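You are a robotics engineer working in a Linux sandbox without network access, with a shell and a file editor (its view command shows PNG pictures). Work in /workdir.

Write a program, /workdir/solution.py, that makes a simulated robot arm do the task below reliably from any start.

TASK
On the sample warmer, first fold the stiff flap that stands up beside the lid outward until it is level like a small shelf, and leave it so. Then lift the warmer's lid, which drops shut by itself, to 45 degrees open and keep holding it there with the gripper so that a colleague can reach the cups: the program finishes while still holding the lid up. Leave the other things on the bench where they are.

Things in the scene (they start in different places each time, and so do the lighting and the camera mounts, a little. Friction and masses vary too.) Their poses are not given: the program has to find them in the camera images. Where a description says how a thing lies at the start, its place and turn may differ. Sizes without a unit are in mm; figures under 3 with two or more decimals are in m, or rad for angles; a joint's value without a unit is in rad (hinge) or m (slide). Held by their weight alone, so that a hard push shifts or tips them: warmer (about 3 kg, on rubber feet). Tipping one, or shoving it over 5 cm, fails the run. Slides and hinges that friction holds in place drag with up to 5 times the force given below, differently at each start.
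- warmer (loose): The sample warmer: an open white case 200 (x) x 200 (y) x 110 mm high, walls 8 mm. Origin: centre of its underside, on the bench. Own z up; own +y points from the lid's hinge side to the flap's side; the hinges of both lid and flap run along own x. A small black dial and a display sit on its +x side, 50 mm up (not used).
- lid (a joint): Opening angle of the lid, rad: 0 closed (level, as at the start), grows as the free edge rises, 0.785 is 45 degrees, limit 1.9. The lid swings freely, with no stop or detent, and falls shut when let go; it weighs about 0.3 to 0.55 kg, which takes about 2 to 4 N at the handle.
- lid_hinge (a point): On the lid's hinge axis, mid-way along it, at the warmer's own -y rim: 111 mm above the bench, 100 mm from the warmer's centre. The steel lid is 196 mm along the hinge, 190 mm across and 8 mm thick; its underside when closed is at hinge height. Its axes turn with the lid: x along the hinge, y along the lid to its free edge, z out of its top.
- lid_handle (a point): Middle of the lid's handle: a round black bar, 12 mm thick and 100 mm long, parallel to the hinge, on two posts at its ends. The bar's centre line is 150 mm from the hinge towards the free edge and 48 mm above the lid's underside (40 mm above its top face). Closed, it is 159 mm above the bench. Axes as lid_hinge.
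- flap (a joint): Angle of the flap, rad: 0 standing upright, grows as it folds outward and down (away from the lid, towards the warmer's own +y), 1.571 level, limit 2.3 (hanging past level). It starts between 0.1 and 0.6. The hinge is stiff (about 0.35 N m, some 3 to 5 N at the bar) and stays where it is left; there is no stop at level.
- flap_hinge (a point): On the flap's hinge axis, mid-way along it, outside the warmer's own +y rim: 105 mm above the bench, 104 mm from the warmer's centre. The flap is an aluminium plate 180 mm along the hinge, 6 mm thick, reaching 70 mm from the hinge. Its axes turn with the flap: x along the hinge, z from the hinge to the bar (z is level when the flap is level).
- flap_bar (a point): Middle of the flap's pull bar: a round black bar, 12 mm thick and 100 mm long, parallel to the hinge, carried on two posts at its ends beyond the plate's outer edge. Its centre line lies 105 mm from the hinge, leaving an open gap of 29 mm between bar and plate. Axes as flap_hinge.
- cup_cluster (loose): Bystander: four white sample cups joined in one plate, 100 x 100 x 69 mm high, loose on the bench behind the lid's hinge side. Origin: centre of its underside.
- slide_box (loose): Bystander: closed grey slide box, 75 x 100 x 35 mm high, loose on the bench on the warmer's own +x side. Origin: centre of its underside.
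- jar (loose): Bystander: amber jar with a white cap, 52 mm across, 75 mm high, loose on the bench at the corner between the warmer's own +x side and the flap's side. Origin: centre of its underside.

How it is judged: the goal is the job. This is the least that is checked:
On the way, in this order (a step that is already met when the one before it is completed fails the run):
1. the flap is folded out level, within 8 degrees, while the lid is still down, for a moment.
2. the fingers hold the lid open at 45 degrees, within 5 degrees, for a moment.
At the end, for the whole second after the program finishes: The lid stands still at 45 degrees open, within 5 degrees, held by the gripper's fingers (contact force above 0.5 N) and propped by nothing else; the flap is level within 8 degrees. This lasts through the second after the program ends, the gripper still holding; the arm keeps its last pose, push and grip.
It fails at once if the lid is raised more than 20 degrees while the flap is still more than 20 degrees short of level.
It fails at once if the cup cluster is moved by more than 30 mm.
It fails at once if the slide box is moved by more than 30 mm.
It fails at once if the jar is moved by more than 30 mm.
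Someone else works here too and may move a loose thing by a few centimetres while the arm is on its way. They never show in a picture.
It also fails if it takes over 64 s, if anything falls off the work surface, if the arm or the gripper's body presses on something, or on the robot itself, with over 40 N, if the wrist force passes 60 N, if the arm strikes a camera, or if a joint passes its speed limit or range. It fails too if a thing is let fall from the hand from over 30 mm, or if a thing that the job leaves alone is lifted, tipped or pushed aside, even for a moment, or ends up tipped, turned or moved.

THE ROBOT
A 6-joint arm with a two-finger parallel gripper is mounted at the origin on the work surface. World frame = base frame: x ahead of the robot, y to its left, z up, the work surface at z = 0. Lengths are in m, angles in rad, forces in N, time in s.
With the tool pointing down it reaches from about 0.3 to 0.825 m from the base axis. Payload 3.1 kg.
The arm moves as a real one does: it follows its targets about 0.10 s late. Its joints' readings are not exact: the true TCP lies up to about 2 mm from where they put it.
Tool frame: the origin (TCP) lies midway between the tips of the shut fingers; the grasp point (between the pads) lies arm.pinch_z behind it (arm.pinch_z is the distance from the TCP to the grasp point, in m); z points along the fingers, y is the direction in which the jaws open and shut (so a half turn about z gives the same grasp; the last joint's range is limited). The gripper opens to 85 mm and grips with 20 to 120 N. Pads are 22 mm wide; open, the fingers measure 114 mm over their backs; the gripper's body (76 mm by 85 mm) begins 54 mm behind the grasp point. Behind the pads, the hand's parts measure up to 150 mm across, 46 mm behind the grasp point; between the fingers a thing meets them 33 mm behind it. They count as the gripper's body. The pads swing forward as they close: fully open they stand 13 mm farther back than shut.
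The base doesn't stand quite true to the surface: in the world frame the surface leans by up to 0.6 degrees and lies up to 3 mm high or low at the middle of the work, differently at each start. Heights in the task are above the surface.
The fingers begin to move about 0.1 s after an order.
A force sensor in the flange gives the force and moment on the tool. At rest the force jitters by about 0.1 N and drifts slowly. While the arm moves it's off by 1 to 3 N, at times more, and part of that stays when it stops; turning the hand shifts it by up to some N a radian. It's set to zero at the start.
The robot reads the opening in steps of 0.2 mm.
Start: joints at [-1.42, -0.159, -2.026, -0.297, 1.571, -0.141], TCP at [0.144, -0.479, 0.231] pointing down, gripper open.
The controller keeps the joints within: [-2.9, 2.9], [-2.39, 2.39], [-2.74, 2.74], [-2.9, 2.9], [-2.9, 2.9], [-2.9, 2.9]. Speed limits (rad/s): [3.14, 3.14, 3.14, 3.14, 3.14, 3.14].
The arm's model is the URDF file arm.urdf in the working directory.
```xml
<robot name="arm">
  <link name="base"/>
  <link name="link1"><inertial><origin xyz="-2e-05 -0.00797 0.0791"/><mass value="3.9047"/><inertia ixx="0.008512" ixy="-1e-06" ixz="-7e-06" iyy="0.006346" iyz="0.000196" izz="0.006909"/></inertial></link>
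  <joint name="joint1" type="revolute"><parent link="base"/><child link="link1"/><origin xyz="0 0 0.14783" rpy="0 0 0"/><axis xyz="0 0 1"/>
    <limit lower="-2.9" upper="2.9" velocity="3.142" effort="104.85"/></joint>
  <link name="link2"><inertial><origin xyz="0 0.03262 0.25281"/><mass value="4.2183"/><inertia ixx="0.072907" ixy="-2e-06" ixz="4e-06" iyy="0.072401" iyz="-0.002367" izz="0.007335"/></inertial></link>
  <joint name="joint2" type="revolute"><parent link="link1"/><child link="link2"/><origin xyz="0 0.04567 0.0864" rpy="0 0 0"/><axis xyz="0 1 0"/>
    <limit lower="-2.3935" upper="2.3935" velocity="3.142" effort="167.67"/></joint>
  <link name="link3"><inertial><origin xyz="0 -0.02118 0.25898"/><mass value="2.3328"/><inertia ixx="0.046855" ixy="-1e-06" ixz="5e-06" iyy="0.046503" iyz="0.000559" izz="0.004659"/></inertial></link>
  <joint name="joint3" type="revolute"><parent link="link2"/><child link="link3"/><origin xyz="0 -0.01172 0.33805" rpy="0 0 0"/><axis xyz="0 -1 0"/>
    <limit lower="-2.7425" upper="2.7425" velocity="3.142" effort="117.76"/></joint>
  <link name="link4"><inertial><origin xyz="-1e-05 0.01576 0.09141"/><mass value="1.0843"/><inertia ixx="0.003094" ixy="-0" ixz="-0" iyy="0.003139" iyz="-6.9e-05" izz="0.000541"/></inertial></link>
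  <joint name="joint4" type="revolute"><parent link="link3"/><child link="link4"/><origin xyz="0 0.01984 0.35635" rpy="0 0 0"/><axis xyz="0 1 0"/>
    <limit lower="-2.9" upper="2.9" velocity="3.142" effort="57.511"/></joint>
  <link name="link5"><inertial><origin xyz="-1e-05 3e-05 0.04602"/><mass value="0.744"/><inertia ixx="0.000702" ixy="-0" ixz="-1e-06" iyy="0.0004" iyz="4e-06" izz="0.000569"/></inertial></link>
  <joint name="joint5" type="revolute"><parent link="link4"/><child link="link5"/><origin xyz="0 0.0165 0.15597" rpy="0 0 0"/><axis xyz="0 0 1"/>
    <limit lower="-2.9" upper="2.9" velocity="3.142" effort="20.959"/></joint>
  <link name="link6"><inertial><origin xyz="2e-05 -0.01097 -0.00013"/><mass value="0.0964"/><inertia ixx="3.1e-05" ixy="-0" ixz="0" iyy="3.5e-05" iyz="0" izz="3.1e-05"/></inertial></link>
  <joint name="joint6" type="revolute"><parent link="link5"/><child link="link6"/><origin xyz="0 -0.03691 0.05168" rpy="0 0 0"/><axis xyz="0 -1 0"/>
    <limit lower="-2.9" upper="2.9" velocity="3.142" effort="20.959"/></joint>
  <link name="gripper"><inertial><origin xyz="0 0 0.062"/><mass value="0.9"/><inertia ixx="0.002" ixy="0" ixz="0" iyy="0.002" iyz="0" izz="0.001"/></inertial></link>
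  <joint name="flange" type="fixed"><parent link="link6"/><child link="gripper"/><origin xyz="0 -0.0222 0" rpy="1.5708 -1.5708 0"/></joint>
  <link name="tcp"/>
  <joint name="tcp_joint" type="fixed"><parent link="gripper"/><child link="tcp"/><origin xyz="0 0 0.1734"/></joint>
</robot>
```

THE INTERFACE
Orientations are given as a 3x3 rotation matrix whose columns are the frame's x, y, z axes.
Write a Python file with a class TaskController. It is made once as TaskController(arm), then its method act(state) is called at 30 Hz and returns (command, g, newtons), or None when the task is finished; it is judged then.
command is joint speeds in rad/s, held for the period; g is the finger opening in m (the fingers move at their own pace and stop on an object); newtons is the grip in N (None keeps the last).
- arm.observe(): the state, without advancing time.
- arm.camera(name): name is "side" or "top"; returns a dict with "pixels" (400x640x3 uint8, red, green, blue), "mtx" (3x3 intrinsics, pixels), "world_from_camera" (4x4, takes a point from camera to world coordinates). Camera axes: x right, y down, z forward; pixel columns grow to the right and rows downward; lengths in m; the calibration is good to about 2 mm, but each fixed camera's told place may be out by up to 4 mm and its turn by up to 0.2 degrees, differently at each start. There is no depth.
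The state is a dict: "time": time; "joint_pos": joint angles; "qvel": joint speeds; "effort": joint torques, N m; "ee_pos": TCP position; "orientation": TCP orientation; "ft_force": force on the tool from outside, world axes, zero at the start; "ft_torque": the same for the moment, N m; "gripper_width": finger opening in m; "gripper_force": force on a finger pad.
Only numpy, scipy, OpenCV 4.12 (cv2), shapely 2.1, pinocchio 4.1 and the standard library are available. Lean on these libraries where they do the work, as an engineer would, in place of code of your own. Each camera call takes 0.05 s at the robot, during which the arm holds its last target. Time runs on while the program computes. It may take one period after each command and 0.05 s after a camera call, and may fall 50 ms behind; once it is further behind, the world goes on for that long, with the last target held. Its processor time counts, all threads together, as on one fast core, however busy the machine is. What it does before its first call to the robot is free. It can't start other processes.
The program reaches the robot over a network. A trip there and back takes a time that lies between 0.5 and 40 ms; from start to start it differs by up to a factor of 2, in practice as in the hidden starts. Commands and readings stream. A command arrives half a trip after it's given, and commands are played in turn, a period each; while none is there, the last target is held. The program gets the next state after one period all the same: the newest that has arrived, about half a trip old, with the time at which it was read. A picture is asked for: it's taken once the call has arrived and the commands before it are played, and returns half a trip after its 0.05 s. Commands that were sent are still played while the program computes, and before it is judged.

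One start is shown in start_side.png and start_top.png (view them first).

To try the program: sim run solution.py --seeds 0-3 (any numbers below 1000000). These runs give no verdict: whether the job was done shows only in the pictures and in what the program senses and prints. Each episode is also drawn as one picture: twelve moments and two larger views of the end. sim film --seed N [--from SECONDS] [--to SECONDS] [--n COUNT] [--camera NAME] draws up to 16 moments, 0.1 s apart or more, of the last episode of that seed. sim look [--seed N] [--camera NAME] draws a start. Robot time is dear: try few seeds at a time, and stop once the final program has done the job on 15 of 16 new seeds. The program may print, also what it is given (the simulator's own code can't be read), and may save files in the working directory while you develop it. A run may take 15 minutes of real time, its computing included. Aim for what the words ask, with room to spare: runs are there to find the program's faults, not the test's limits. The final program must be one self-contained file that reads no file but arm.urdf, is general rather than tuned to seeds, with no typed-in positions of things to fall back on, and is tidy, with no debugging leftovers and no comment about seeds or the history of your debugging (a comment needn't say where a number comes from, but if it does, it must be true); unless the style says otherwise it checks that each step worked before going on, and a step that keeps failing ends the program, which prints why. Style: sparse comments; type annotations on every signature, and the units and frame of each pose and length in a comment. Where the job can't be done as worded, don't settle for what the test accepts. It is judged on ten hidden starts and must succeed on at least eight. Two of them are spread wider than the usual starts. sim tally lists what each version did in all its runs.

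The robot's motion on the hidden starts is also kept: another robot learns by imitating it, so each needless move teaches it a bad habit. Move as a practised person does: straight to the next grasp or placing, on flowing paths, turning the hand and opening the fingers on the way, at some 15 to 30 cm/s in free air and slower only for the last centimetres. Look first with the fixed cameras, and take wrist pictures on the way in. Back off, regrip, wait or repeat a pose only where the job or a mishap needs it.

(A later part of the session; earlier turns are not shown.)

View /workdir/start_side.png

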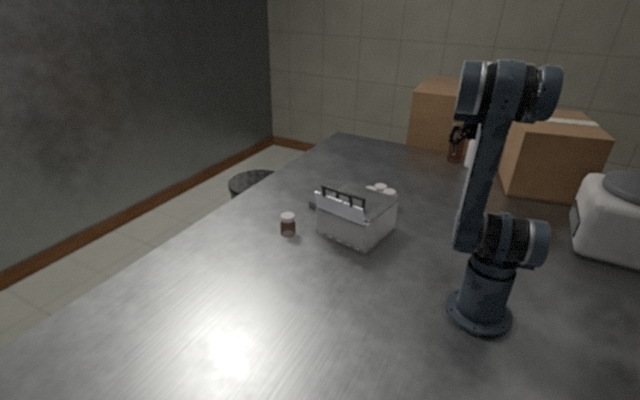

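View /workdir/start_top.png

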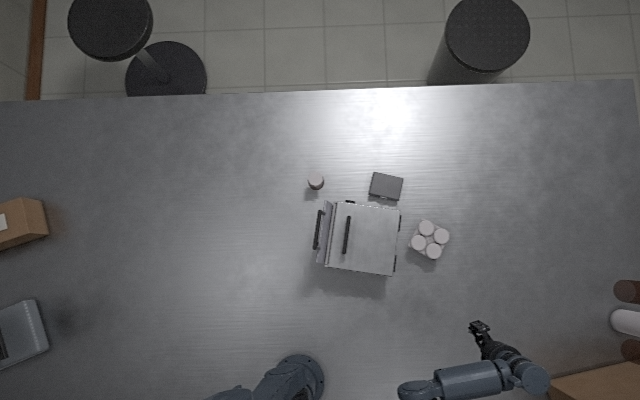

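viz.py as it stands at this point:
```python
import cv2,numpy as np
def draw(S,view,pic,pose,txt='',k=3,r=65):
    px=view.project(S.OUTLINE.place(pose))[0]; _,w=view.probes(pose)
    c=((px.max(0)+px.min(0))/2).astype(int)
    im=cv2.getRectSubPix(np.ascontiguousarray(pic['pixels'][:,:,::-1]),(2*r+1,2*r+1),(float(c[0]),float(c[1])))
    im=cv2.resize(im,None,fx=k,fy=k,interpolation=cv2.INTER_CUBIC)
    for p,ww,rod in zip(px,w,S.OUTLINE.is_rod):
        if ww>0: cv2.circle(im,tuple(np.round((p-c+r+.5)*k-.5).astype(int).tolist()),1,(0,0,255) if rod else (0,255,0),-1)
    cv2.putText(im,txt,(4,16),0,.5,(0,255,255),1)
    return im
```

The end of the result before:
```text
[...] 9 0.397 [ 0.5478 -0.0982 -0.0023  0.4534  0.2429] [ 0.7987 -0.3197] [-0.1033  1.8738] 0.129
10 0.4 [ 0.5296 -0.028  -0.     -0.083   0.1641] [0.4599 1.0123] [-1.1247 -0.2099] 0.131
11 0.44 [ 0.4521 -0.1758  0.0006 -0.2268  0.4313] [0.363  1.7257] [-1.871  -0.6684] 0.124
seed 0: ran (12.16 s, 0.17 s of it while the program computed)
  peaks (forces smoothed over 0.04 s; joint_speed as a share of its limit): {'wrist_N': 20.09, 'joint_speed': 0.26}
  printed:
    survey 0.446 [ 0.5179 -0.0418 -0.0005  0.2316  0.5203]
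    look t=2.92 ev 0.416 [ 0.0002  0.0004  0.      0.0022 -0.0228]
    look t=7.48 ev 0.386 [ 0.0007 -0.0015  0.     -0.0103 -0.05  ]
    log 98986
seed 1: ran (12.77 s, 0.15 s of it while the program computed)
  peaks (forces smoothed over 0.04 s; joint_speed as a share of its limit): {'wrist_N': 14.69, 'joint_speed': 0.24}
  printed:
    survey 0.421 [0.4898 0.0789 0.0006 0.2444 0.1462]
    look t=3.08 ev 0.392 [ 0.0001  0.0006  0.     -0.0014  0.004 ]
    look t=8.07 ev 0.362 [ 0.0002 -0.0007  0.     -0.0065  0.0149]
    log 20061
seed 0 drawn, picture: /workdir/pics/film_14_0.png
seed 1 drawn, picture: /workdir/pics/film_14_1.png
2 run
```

View /workdir/pics/film_14_1.png

```bash
cd /workdir; cat > show.py <<'E'
import pickle,sys,numpy as np,dev as S
log,looks=pickle.load(open(f'data/r{sys.argv[1]}.pkl','rb'))
np.set_printoptions(precision=1,suppress=True,linewidth=200,formatter={'float':'{:6.1f}'.format})
a,b,k=float(sys.argv[2]),float(sys.argv[3]),int(sys.argv[4])
for l in log[::k]:
    if not a<l['time']<b: continue
    R=S.rot_z(l['w'][3]); d=l['dbg']
    print('%.2f'%l['time'],'F',l['ft_force']@R,'T',l['ft_torque']@R,'err',(l['ee_pos']-l['cmd'])@R*1e3,'give',l['give']@R*1e3,'w %.1f/%.0f f %.0f'%(l['gripper_width']*1e3,l['g']*1e3,l['gripper_force']),'' if d is None else '%.2f Fr %.1f Ft %.1f'%(d[1],l['ft_force']@d[2],l['ft_force']@np.cross(R[:,0],d[2])))
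E
python show.py 98986 2.6 13 3;python show.py 20061 3.6 7 3
cat > looks.py <<'E'
import pickle,sys,numpy as np,cv2,dev as S
from viz import draw
rows=[]
for n in sys.argv[1:]:
    log,looks=pickle.load(open(f'data/r{n}.pkl','rb'))
    r=[draw(S,S.View(p[c],b,bi[c],1),p[c],w,'%s %.1f'%(n,t),k=3,r=75) for t,p,b,w0,w,bi in (looks[1],looks[-1]) for c in p]
    rows.append(np.hstack(r))
cv2.imwrite('pics/looks.png',np.vstack(rows))
E
python looks.py 98986 20061
```

View /workdir/pics/looks.png

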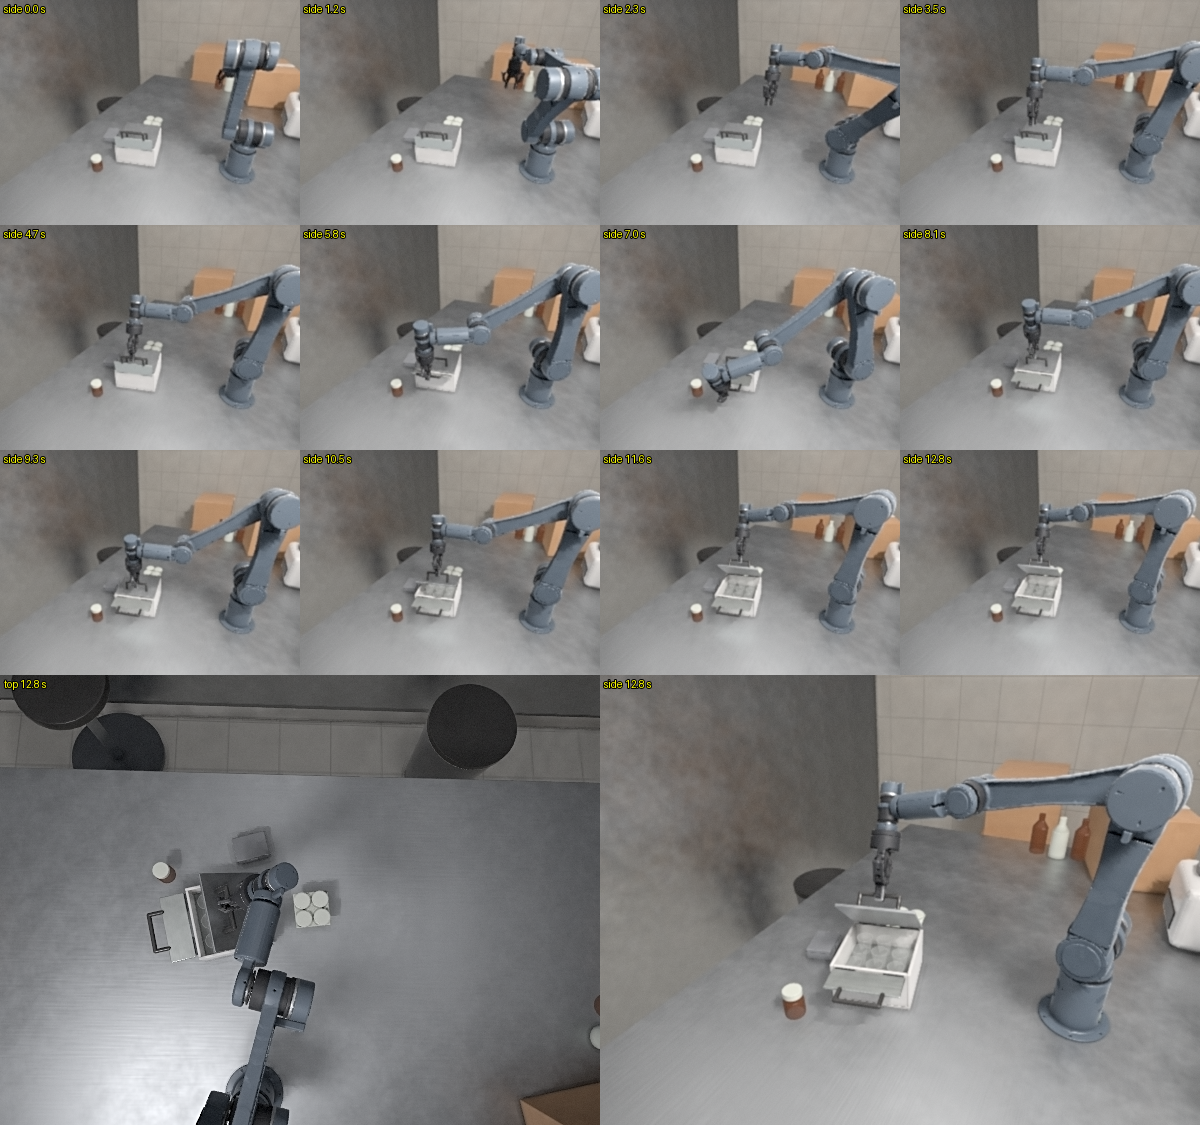

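```text
2.68 F [  -9.3   -3.1   -1.0] T [  -0.1    0.3    0.1] err [ -24.3  -29.3   11.0] give [   0.0    0.0    0.0] w 44.1/44 f 0 
2.78 F [  -7.1   -3.1   -2.1] T [  -0.1    0.3    0.1] err [ -14.0  -16.5    7.8] give [   0.0    0.0    0.0] w 44.1/44 f 0 
2.88 F [  -8.9   -3.4   -0.6] T [  -0.1    0.3    0.1] err [  -4.8   -2.7    3.5] give [   0.0    0.0    0.0] w 44.1/44 f 0 
3.12 F [  -8.7   -3.4   -0.8] T [  -0.1    0.3    0.1] err [   2.2   -0.5    5.4] give [   0.0    0.0    0.0] w 44.1/44 f 0 
3.22 F [  -9.2   -3.4   -0.2] T [  -0.1    0.3    0.1] err [   3.0   -0.6    9.7] give [   0.0    0.0    0.0] w 44.1/44 f 0 
3.32 F [  -9.3   -3.7   -0.3] T [  -0.1    0.3    0.1] err [   5.2   -0.9   19.3] give [   0.0    0.0    0.0] w 44.1/44 f 0 
3.42 F [  -9.9   -2.9    0.9] T [  -0.1    0.3    0.1] err [   6.4   -1.0   25.1] give [   0.0    0.0    0.0] w 44.1/44 f 0 
3.52 F [  -8.8   -2.5   -0.6] T [  -0.1    0.3    0.1] err [   5.7   -0.9   23.8] give [   0.0    0.0    0.0] w 44.1/44 f 0 
3.62 F [  -9.6   -3.4   -1.2] T [  -0.1    0.3    0.1] err [   5.7   -0.8   19.6] give [   0.0    0.0    0.0] w 44.1/44 f 0 
3.72 F [  -9.3   -3.0   -0.7] T [  -0.1    0.3    0.1] err [   5.5   -0.8   12.5] give [   0.0    0.0    0.0] w 44.1/44 f 0 
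3.82 F [  -8.4   -3.2   -0.3] T [  -0.1    0.3    0.1] err [   5.0   -0.7    7.4] give [   0.0    0.0    0.0] w 44.1/26 f 0 
3.92 F [  -9.1   -3.0   -0.4] T [  -0.1    0.3    0.1] err [   4.9   -1.0    6.3] give [   0.0    0.0    0.0] w 44.1/22 f 0 
4.02 F [  -9.5   -2.4    0.1] T [  -0.1    0.3    0.1] err [   4.7   -1.4    5.9] give [   0.0    0.0    0.0] w 33.2/17 f 0 
4.12 F [  -9.1   -3.0    0.1] T [  -0.1    0.3    0.1] err [   4.5   -1.6    5.6] give [   0.0    0.0    0.0] w 19.3/12 f 0 
4.22 F [ -10.6    9.5    4.2] T [   2.2    0.7    0.1] err [   4.7   -0.2    5.8] give [  -0.0    0.5    0.0] w 14.7/0 f 6 
4.32 F [  -9.1    7.2    3.5] T [   1.7    0.4    0.1] err [   4.8   -1.2    5.9] give [   0.0    1.2    0.0] w 10.4/0 f 41 
4.42 F [  -8.6    5.2    3.0] T [   1.3    0.2    0.1] err [   4.8   -1.6    5.9] give [   0.0    1.5    0.1] w 10.4/0 f 39 0.50 Fr 5.1 Ft -3.1
4.52 F [  -9.3    5.4    3.2] T [   1.4    0.3    0.1] err [   4.8   -2.6    6.2] give [   0.0    1.6    0.3] w 10.4/0 f 39 0.51 Fr 5.4 Ft -3.2
4.62 F [ -10.5    1.8    2.0] T [   0.9    0.5    0.1] err [   4.9   -6.5    8.6] give [   0.0    1.7    0.5] w 10.4/0 f 39 0.56 Fr 2.6 Ft -0.5
4.72 F [ -19.9   -2.8   13.1] T [   0.2    2.2    0.1] err [   5.2  -13.1   13.0] give [  -0.0    1.9    0.7] w 10.4/0 f 40 0.64 Fr 8.8 Ft 10.0
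4.82 F [ -20.7   -2.5   15.9] T [   0.2    2.4    0.0] err [   6.2  -17.3   16.6] give [   0.0    2.2    1.1] w 10.4/0 f 40 0.73 Fr 10.2 Ft 12.5
4.92 F [ -18.6   -1.9   16.0] T [   0.0    2.2   -0.1] err [   6.4  -17.4   18.1] give [   0.0    2.6    1.5] w 10.4/0 f 40 0.83 Fr 9.4 Ft 13.1
5.02 F [ -18.8   -5.1   13.9] T [  -0.7    2.1   -0.3] err [   6.4  -16.0   19.0] give [   0.0    2.8    1.7] w 10.4/0 f 40 0.92 Fr 4.3 Ft 14.2
5.12 F [ -20.5   -3.7   14.7] T [  -1.0    2.2   -0.4] err [   6.6  -14.7   19.9] give [  -0.0    3.0    1.8] w 10.4/0 f 40 1.02 Fr 4.5 Ft 14.5
5.22 F [ -15.9   -6.6   13.3] T [  -1.1    1.7   -0.3] err [   7.0  -13.5   21.0] give [  -0.0    3.1    1.9] w 10.4/0 f 40 1.11 Fr -0.0 Ft 14.9
5.32 F [ -18.4   -4.1   13.0] T [  -1.3    2.0   -0.6] err [   7.1  -11.7   21.4] give [  -0.0    3.2    1.9] w 10.4/0 f 40 1.21 Fr 0.8 Ft 13.6
5.42 F [ -18.3   -4.0   11.9] T [  -1.3    1.9   -0.6] err [   7.1   -9.9   21.5] give [   0.0    3.2    1.9] w 10.4/0 f 41 1.30 Fr -0.7 Ft 12.5
5.52 F [ -17.3   -4.7   12.5] T [  -1.2    1.5   -0.6] err [   7.1   -8.1   21.4] give [   0.0    3.2    1.9] w 10.4/0 f 41 1.40 Fr -2.5 Ft 13.1
5.62 F [ -13.3   -4.7   10.8] T [  -1.3    0.9   -0.4] err [   6.9   -6.4   20.9] give [   0.0    3.2    1.9] w 10.4/0 f 41 1.49 Fr -3.7 Ft 11.2
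5.72 F [  -6.9   -4.4   12.2] T [  -1.4    0.1    0.1] err [   6.8   -4.9   17.7] give [   0.0    3.2    1.9] w 10.4/0 f 41 1.55 Fr -4.1 Ft 12.3
5.82 F [  -3.3   -3.2   10.4] T [  -1.2   -0.5    0.4] err [   6.6   -4.5   12.2] give [   0.0    3.2    1.9] w 10.4/0 f 41 1.57 Fr -3.2 Ft 10.4
5.92 F [  -3.7   -3.4   10.9] T [  -1.3   -0.4    0.4] err [   6.6   -4.6    8.9] give [   0.0    3.2    1.9] w 10.4/28 f 41 
6.02 F [  -5.0   -2.6   10.9] T [  -1.3   -0.2    0.3] err [   6.6   -4.6    8.2] give [   0.0    3.2    1.9] w 10.4/28 f 41 
6.12 F [  -9.9   -3.5   -4.7] T [   0.4    0.4   -0.2] err [   4.4   -3.5    4.1] give [   0.0    3.2    1.9] w 21.3/28 f 0 
6.22 F [  -9.2   -4.6   -2.5] T [   0.3    0.3   -0.1] err [   4.6   -3.5    3.1] give [   0.0    3.2    1.9] w 28.0/28 f 0 
6.32 F [  -9.2   -4.4   -1.1] T [   0.3    0.3   -0.1] err [   3.9   -6.6   -4.7] give [   0.0    3.2    1.9] w 28.0/28 f 0 
6.42 F [ -10.2   -3.9   -4.2] T [   0.3    0.3   -0.1] err [   1.5   -8.8  -21.9] give [   0.0    3.2    1.9] w 28.0/28 f 0 
6.52 F [ -10.4   -4.5   -4.0] T [   0.3    0.3   -0.1] err [   2.1   -0.2  -30.5] give [   0.0    3.2    1.9] w 28.0/28 f 0 
6.62 F [  -9.7   -0.7   -2.2] T [   0.4    0.3   -0.1] err [   2.6   15.6  -28.0] give [   0.0    3.2    1.9] w 28.0/44 f 0 
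6.72 F [  -8.8   -3.5   -0.8] T [   0.3    0.3   -0.1] err [   3.2   23.8  -21.7] give [   0.0    3.2    1.9] w 28.0/44 f 0 
6.82 F [  -8.9   -3.5   -2.2] T [   0.3    0.3   -0.1] err [   3.6   28.2  -15.8] give [   0.0    3.2    1.9] w 38.8/44 f 0 
6.92 F [ -10.5   -2.5   -0.5] T [   0.2    0.3   -0.1] err [   4.8   30.6   -8.9] give [   0.0    3.2    1.9] w 44.1/44 f 0 
7.02 F [  -9.3   -3.2   -0.6] T [   0.2    0.3   -0.0] err [   5.5   32.0   -2.5] give [   0.0    3.2    1.9] w 44.1/44 f 0 
7.12 F [  -9.2   -2.1    0.1] T [   0.1    0.3   -0.0] err [   4.9   32.6    3.0] give [   0.0    3.2    1.9] w 44.1/44 f 0 
7.22 F [  -9.2   -2.2   -0.5] T [   0.1    0.3   -0.0] err [   5.2   29.3    9.7] give [   0.0    3.2    1.9] w 44.1/44 f 0 
7.32 F [  -8.2   -2.8    0.1] T [   0.1    0.3    0.0] err [   5.0   16.3   13.7] give [   0.0    3.2    1.9] w 44.1/44 f 0 
7.42 F [ -10.5   -4.5   -0.9] T [  -0.1    0.4   -0.0] err [   3.9    1.2   10.7] give [   0.0    3.2    1.9] w 44.1/44 f 0 
7.64 F [  -8.4   -2.6   -0.8] T [   0.1    0.3   -0.0] err [   3.9   -2.8    6.7] give [  -0.0    3.2    1.9] w 44.1/44 f 0 
7.74 F [  -8.5   -2.6   -0.8] T [   0.1    0.3   -0.0] err [   3.8   -2.0    8.8] give [  -0.0    3.2    1.9] w 44.1/44 f 0 
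7.84 F [  -8.5   -3.0   -0.1] T [   0.1    0.3   -0.0] err [   3.9   -0.0   14.5] give [  -0.0    3.2    1.9] w 44.1/44 f 0 
7.94 F [  -9.3   -2.9    0.1] T [   0.1    0.3   -0.0] err [   4.1    2.8   19.4] give [  -0.0    3.2    1.9] w 44.1/44 f 0 
8.04 F [  -9.0   -2.7   -0.9] T [   0.1    0.3   -0.0] err [   4.3    5.2   20.5] give [  -0.0    3.2    1.9] w 44.1/44 f 0 
8.14 F [  -9.8   -3.3   -0.4] T [   0.1    0.3   -0.0] err [   4.5    6.3   19.1] give [  -0.0    3.2    1.9] w 44.1/44 f 0 
8.24 F [  -9.2   -3.4   -0.5] T [   0.1    0.3   -0.0] err [   4.6    5.2   13.9] give [  -0.0    3.2    1.9] w 44.1/44 f 0 
8.34 F [  -9.5   -3.6   -0.1] T [   0.1    0.3   -0.0] err [   4.4    3.1    7.8] give [  -0.0    3.2    1.9] w 44.1/44 f 0 
8.44 F [  -9.7   -3.1   -0.9] T [   0.1    0.3   -0.0] err [   4.5    1.0    5.4] give [   0.0    0.0    0.0] w 44.1/24 f 0 
8.54 F [  -8.7   -2.9   -0.8] T [   0.1    0.3    0.0] err [   4.5   -0.4    5.4] give [   0.0    0.0    0.0] w 42.6/20 f 0 
8.64 F [  -9.3   -3.3   -1.2] T [   0.1    0.3   -0.0] err [   4.4   -1.3    5.5] give [   0.0    0.0    0.0] w 28.2/15 f 0 
8.74 F [  -9.1   -3.1   -0.9] T [   0.1    0.3   -0.0] err [   4.3   -1.8    5.5] give [   0.0    0.0    0.0] w 17.7/11 f 0 
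8.84 F [ -11.0    0.4   -0.9] T [   0.7    0.6   -0.1] err [   4.3   -1.3    5.3] give [  -0.0    0.0   -0.0] w 13.0/0 f 2 
8.94 F [ -12.9    3.5    2.7] T [   1.1    1.1   -0.1] err [   4.4   -1.0    5.2] give [   0.0    0.3   -0.1] w 10.6/0 f 39 
9.04 F [ -12.8    3.5    2.8] T [   1.1    1.0   -0.1] err [   4.4   -1.2    5.0] give [  -0.0    0.6   -0.0] w 10.6/0 f 39 0.00 Fr 4.2 Ft 1.6
9.14 F [ -13.0    3.1    3.1] T [   0.9    1.0   -0.1] err [   4.4   -1.0    2.9] give [  -0.0    0.8    0.0] w 10.6/0 f 39 0.02 Fr 3.9 Ft 1.9
9.24 F [  -8.4    0.6    5.6] T [   0.3    0.2    0.1] err [   4.3    0.5   -3.2] give [  -0.0    1.0    0.1] w 10.6/0 f 39 0.06 Fr 2.6 Ft 5.0
9.34 F [  -0.3   -0.5   -3.5] T [   0.3   -1.1    0.4] err [   2.6    3.1  -11.0] give [  -0.0    1.0    0.1] w 10.6/0 f 39 0.12 Fr -1.9 Ft -3.0
9.44 F [  -4.8    2.1    0.1] T [   0.6   -0.5    0.2] err [   2.5    4.6  -12.9] give [   0.0    1.1    0.1] w 10.6/0 f 39 0.18 Fr 1.9 Ft -0.9
9.54 F [  -6.2    3.1   -0.8] T [   0.8   -0.2    0.1] err [   2.5    5.5  -12.9] give [  -0.0    1.2    0.2] w 10.6/0 f 39 0.24 Fr 2.2 Ft -2.3
9.64 F [  -6.9    2.8    2.1] T [   1.0    0.1    0.1] err [   2.6    6.4  -12.7] give [   0.0    1.4    0.3] w 10.6/0 f 39 0.31 Fr 3.5 Ft 0.1
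9.74 F [  -9.8    5.5    2.9] T [   1.2    0.3    0.1] err [   2.6    7.1  -12.5] give [   0.0    1.6    0.5] w 10.6/0 f 39 0.37 Fr 6.1 Ft -1.2
9.84 F [ -10.7    6.1    5.0] T [   1.2    0.6    0.1] err [   2.6    7.7  -12.2] give [   0.0    1.9    0.8] w 10.6/0 f 39 0.44 Fr 7.9 Ft -0.5
9.94 F [  -5.9    1.2   -0.9] T [   0.2   -0.3    0.0] err [   2.6    7.5  -10.2] give [  -0.0    2.1    1.0] w 10.6/0 f 39 0.50 Fr 0.2 Ft -1.5
10.04 F [  -3.9   -0.4   -1.6] T [  -0.2   -0.6   -0.1] err [   2.6    7.2   -8.4] give [  -0.0    2.1    1.0] w 10.6/0 f 39 0.56 Fr -1.5 Ft -0.8
10.14 F [  -4.3    0.1   -1.0] T [  -0.0   -0.5   -0.1] err [   2.6    7.8   -7.7] give [  -0.0    2.1    1.0] w 10.6/0 f 39 0.63 Fr -0.7 Ft -0.7
10.24 F [  -7.0    1.7    2.3] T [   0.2   -0.3   -0.0] err [   2.6    8.3   -7.0] give [   0.0    2.1    1.0] w 10.6/0 f 39 0.69 Fr 2.8 Ft -0.2
10.34 F [  -7.9    0.7    2.7] T [   0.4   -0.0    0.0] err [   2.7    7.9   -5.8] give [  -0.0    2.2    1.1] w 10.6/0 f 39 0.75 Fr 2.7 Ft 0.7
10.44 F [  -9.0    2.8    5.4] T [   0.6    0.2    0.2] err [   2.8    4.6   -3.0] give [  -0.0    2.3    1.3] w 10.6/0 f 39 0.78 Fr 6.1 Ft 0.1
10.54 F [  -8.3    0.6    6.1] T [   0.6    0.2    0.2] err [   2.8    0.1   -0.2] give [  -0.0    2.4    1.6] w 10.6/0 f 39 0.79 Fr 5.7 Ft 2.3
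10.64 F [  -5.2   -1.5    2.3] T [   0.0   -0.4   -0.2] err [   2.6   -2.0    1.2] give [  -0.0    2.5    1.7] w 10.6/0 f 39 
10.74 F [  -2.4   -2.7   -0.8] T [  -0.6   -0.8   -0.4] err [   2.6   -2.6    1.7] give [  -0.0    2.5    1.7] w 10.6/0 f 39 
10.84 F [  -2.5   -2.4   -0.9] T [  -0.6   -0.8   -0.4] err [   2.5   -2.6    1.7] give [  -0.0    2.5    1.7] w 10.6/0 f 39 
3.63 F [   2.9    4.1   -0.4] T [  -0.2   -0.0    0.1] err [   3.8   -9.0   19.7] give [   0.0    0.0    0.0] w 44.1/44 f 0 
3.73 F [   3.0    4.7    0.3] T [  -0.2   -0.0    0.1] err [   3.6   -9.3   19.0] give [   0.0    0.0    0.0] w 44.1/44 f 0 
3.83 F [   2.5    4.7    0.0] T [  -0.2   -0.0    0.1] err [   3.6   -7.6   15.3] give [   0.0    0.0    0.0] w 44.1/44 f 0 
3.93 F [   2.2    4.9   -0.3] T [  -0.2   -0.0    0.1] err [   3.4   -4.8    8.9] give [   0.0    0.0    0.0] w 44.1/44 f 0 
4.03 F [   2.4    5.0   -0.1] T [  -0.2   -0.0    0.1] err [   2.8   -2.3    4.0] give [   0.0    0.0    0.0] w 44.1/26 f 0 
4.13 F [   2.8    4.6    0.1] T [  -0.2   -0.0    0.1] err [   2.5   -1.1    2.7] give [   0.0    0.0    0.0] w 44.1/22 f 0 
4.23 F [   2.8    4.0    0.4] T [  -0.2   -0.0    0.1] err [   2.3   -0.5    2.3] give [   0.0    0.0    0.0] w 34.5/17 f 0 
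4.33 F [   2.7    4.7    0.5] T [  -0.2   -0.0    0.1] err [   2.0   -0.1    2.0] give [   0.0    0.0    0.0] w 20.1/12 f 0 
4.43 F [   2.3    3.0    0.3] T [  -0.3    0.0    0.1] err [   2.2   -2.7    1.7] give [  -0.0   -0.1   -0.0] w 15.0/0 f 0 
4.53 F [   3.7   -5.2   -0.8] T [  -1.9   -0.2    0.0] err [   2.2   -3.0    1.6] give [   0.0   -0.4   -0.2] w 10.9/0 f 27 
4.63 F [   2.9   -3.3   -0.4] T [  -1.6    0.0    0.1] err [   2.2   -2.6    1.7] give [   0.0   -0.7   -0.3] w 10.6/0 f 39 0.15 Fr -0.9 Ft 3.2
4.73 F [   2.8   -3.8   -0.9] T [  -1.7   -0.1    0.1] err [   2.1   -3.7    2.0] give [   0.0   -0.7   -0.3] w 10.6/0 f 39 0.16 Fr -1.5 Ft 3.6
4.83 F [   0.5   -4.3    1.3] T [  -1.6    0.3    0.2] err [   2.2   -8.0    3.1] give [   0.0   -0.7   -0.3] w 10.6/0 f 39 0.21 Fr 0.4 Ft 4.5
4.93 F [  -2.9   -5.5    3.5] T [  -1.6    0.8    0.4] err [   2.4  -13.3    5.0] give [   0.0   -0.7   -0.3] w 10.6/0 f 39 0.29 Fr 1.7 Ft 6.2
5.03 F [  -0.2   -6.1    3.6] T [  -1.8    0.4    0.2] err [   2.7  -15.7    7.0] give [   0.0   -0.7   -0.3] w 10.6/0 f 39 0.39 Fr 1.0 Ft 7.0
5.13 F [   1.3   -5.9    4.2] T [  -2.0    0.4    0.2] err [   3.0  -15.7    8.6] give [   0.0   -0.7   -0.3] w 10.6/0 f 39 0.48 Fr 1.0 Ft 7.2
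5.23 F [   2.0   -4.1    6.8] T [  -2.0    0.2    0.1] err [   3.1  -15.0   10.0] give [   0.0   -0.7   -0.3] w 10.6/0 f 40 0.58 Fr 3.5 Ft 7.1
5.33 F [   4.4   -3.8   11.8] T [  -1.8   -0.5    0.0] err [   2.9  -13.9   11.0] give [   0.0   -0.7   -0.3] w 10.6/0 f 40 0.67 Fr 6.9 Ft 10.3
5.43 F [   7.1   -3.1    9.3] T [  -1.7   -0.8    0.0] err [   2.7  -12.8   11.8] give [   0.0   -0.7   -0.3] w 10.6/0 f 40 0.77 Fr 4.5 Ft 8.7
5.53 F [   5.8   -2.2   12.7] T [  -1.9   -0.4    0.1] err [   2.8  -11.8   12.8] give [   0.0   -0.7   -0.3] w 10.6/0 f 40 0.86 Fr 6.6 Ft 11.1
5.63 F [   7.0   -0.6   10.8] T [  -1.7   -0.6    0.2] err [   2.7  -10.5   13.4] give [   0.0   -0.7   -0.3] w 10.6/0 f 40 0.96 Fr 5.7 Ft 9.2
5.73 F [   4.0    0.6   12.6] T [  -1.9   -0.2    0.2] err [   2.7   -9.3   14.2] give [   0.0   -0.7   -0.3] w 10.6/0 f 40 1.05 Fr 6.8 Ft 10.6
5.83 F [   2.2   -0.6   10.5] T [  -1.8    0.2    0.1] err [   2.7   -7.8   14.5] give [   0.0   -0.7   -0.3] w 10.6/0 f 40 1.14 Fr 3.8 Ft 9.8
5.93 F [  -0.2   -0.9   12.6] T [  -1.9    0.6    0.0] err [   2.7   -6.3   14.9] give [   0.0   -0.7   -0.3] w 10.6/0 f 41 1.24 Fr 3.2 Ft 12.2
6.03 F [  -0.9    0.1   13.1] T [  -1.9    0.6   -0.1] err [   2.6   -4.7   15.3] give [   0.0   -0.7   -0.3] w 10.6/0 f 40 1.33 Fr 3.2 Ft 12.7
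6.13 F [   0.1    2.7   11.4] T [  -1.8    0.6   -0.1] err [   2.5   -3.0   15.4] give [   0.0   -0.7   -0.3] w 10.6/0 f 40 1.43 Fr 4.3 Ft 10.9
6.23 F [  -0.2    4.5   11.4] T [  -1.7    0.5   -0.1] err [   2.4   -1.4   14.2] give [   0.0   -0.7   -0.3] w 10.6/0 f 40 1.51 Fr 5.2 Ft 11.1
6.33 F [   0.1    4.3    9.9] T [  -1.6    0.4   -0.0] err [   2.2   -0.4   10.0] give [   0.0   -0.7   -0.3] w 10.6/0 f 40 1.56 Fr 4.4 Ft 9.9
6.43 F [   1.3    4.9   11.5] T [  -1.8    0.4   -0.1] err [   2.1   -0.5    4.7] give [   0.0   -0.7   -0.3] w 10.6/0 f 40 1.57 Fr 4.9 Ft 11.5
6.53 F [   1.1    4.3   10.0] T [  -1.6    0.3   -0.0] err [   2.1   -0.5    2.0] give [   0.0   -0.7   -0.3] w 10.6/28 f 39 
6.63 F [   1.7    4.6    9.3] T [  -1.3    0.2    0.0] err [   2.1   -0.6    1.5] give [   0.0   -0.7   -0.3] w 11.1/28 f 21 
6.73 F [   1.9    7.7   -2.0] T [   0.5    0.0    0.1] err [  -0.4    1.3   -1.7] give [   0.0   -0.7   -0.3] w 25.1/28 f 0 
6.83 F [   2.7    7.8   -2.0] T [   0.4    0.0    0.1] err [  -0.7    0.3   -4.0] give [   0.0   -0.7   -0.3] w 28.0/28 f 0 
6.93 F [   2.6    7.8   -1.7] T [   0.4    0.0    0.1] err [  -0.2   -4.5  -13.3] give [   0.0   -0.7   -0.3] w 28.0/28 f 0
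```

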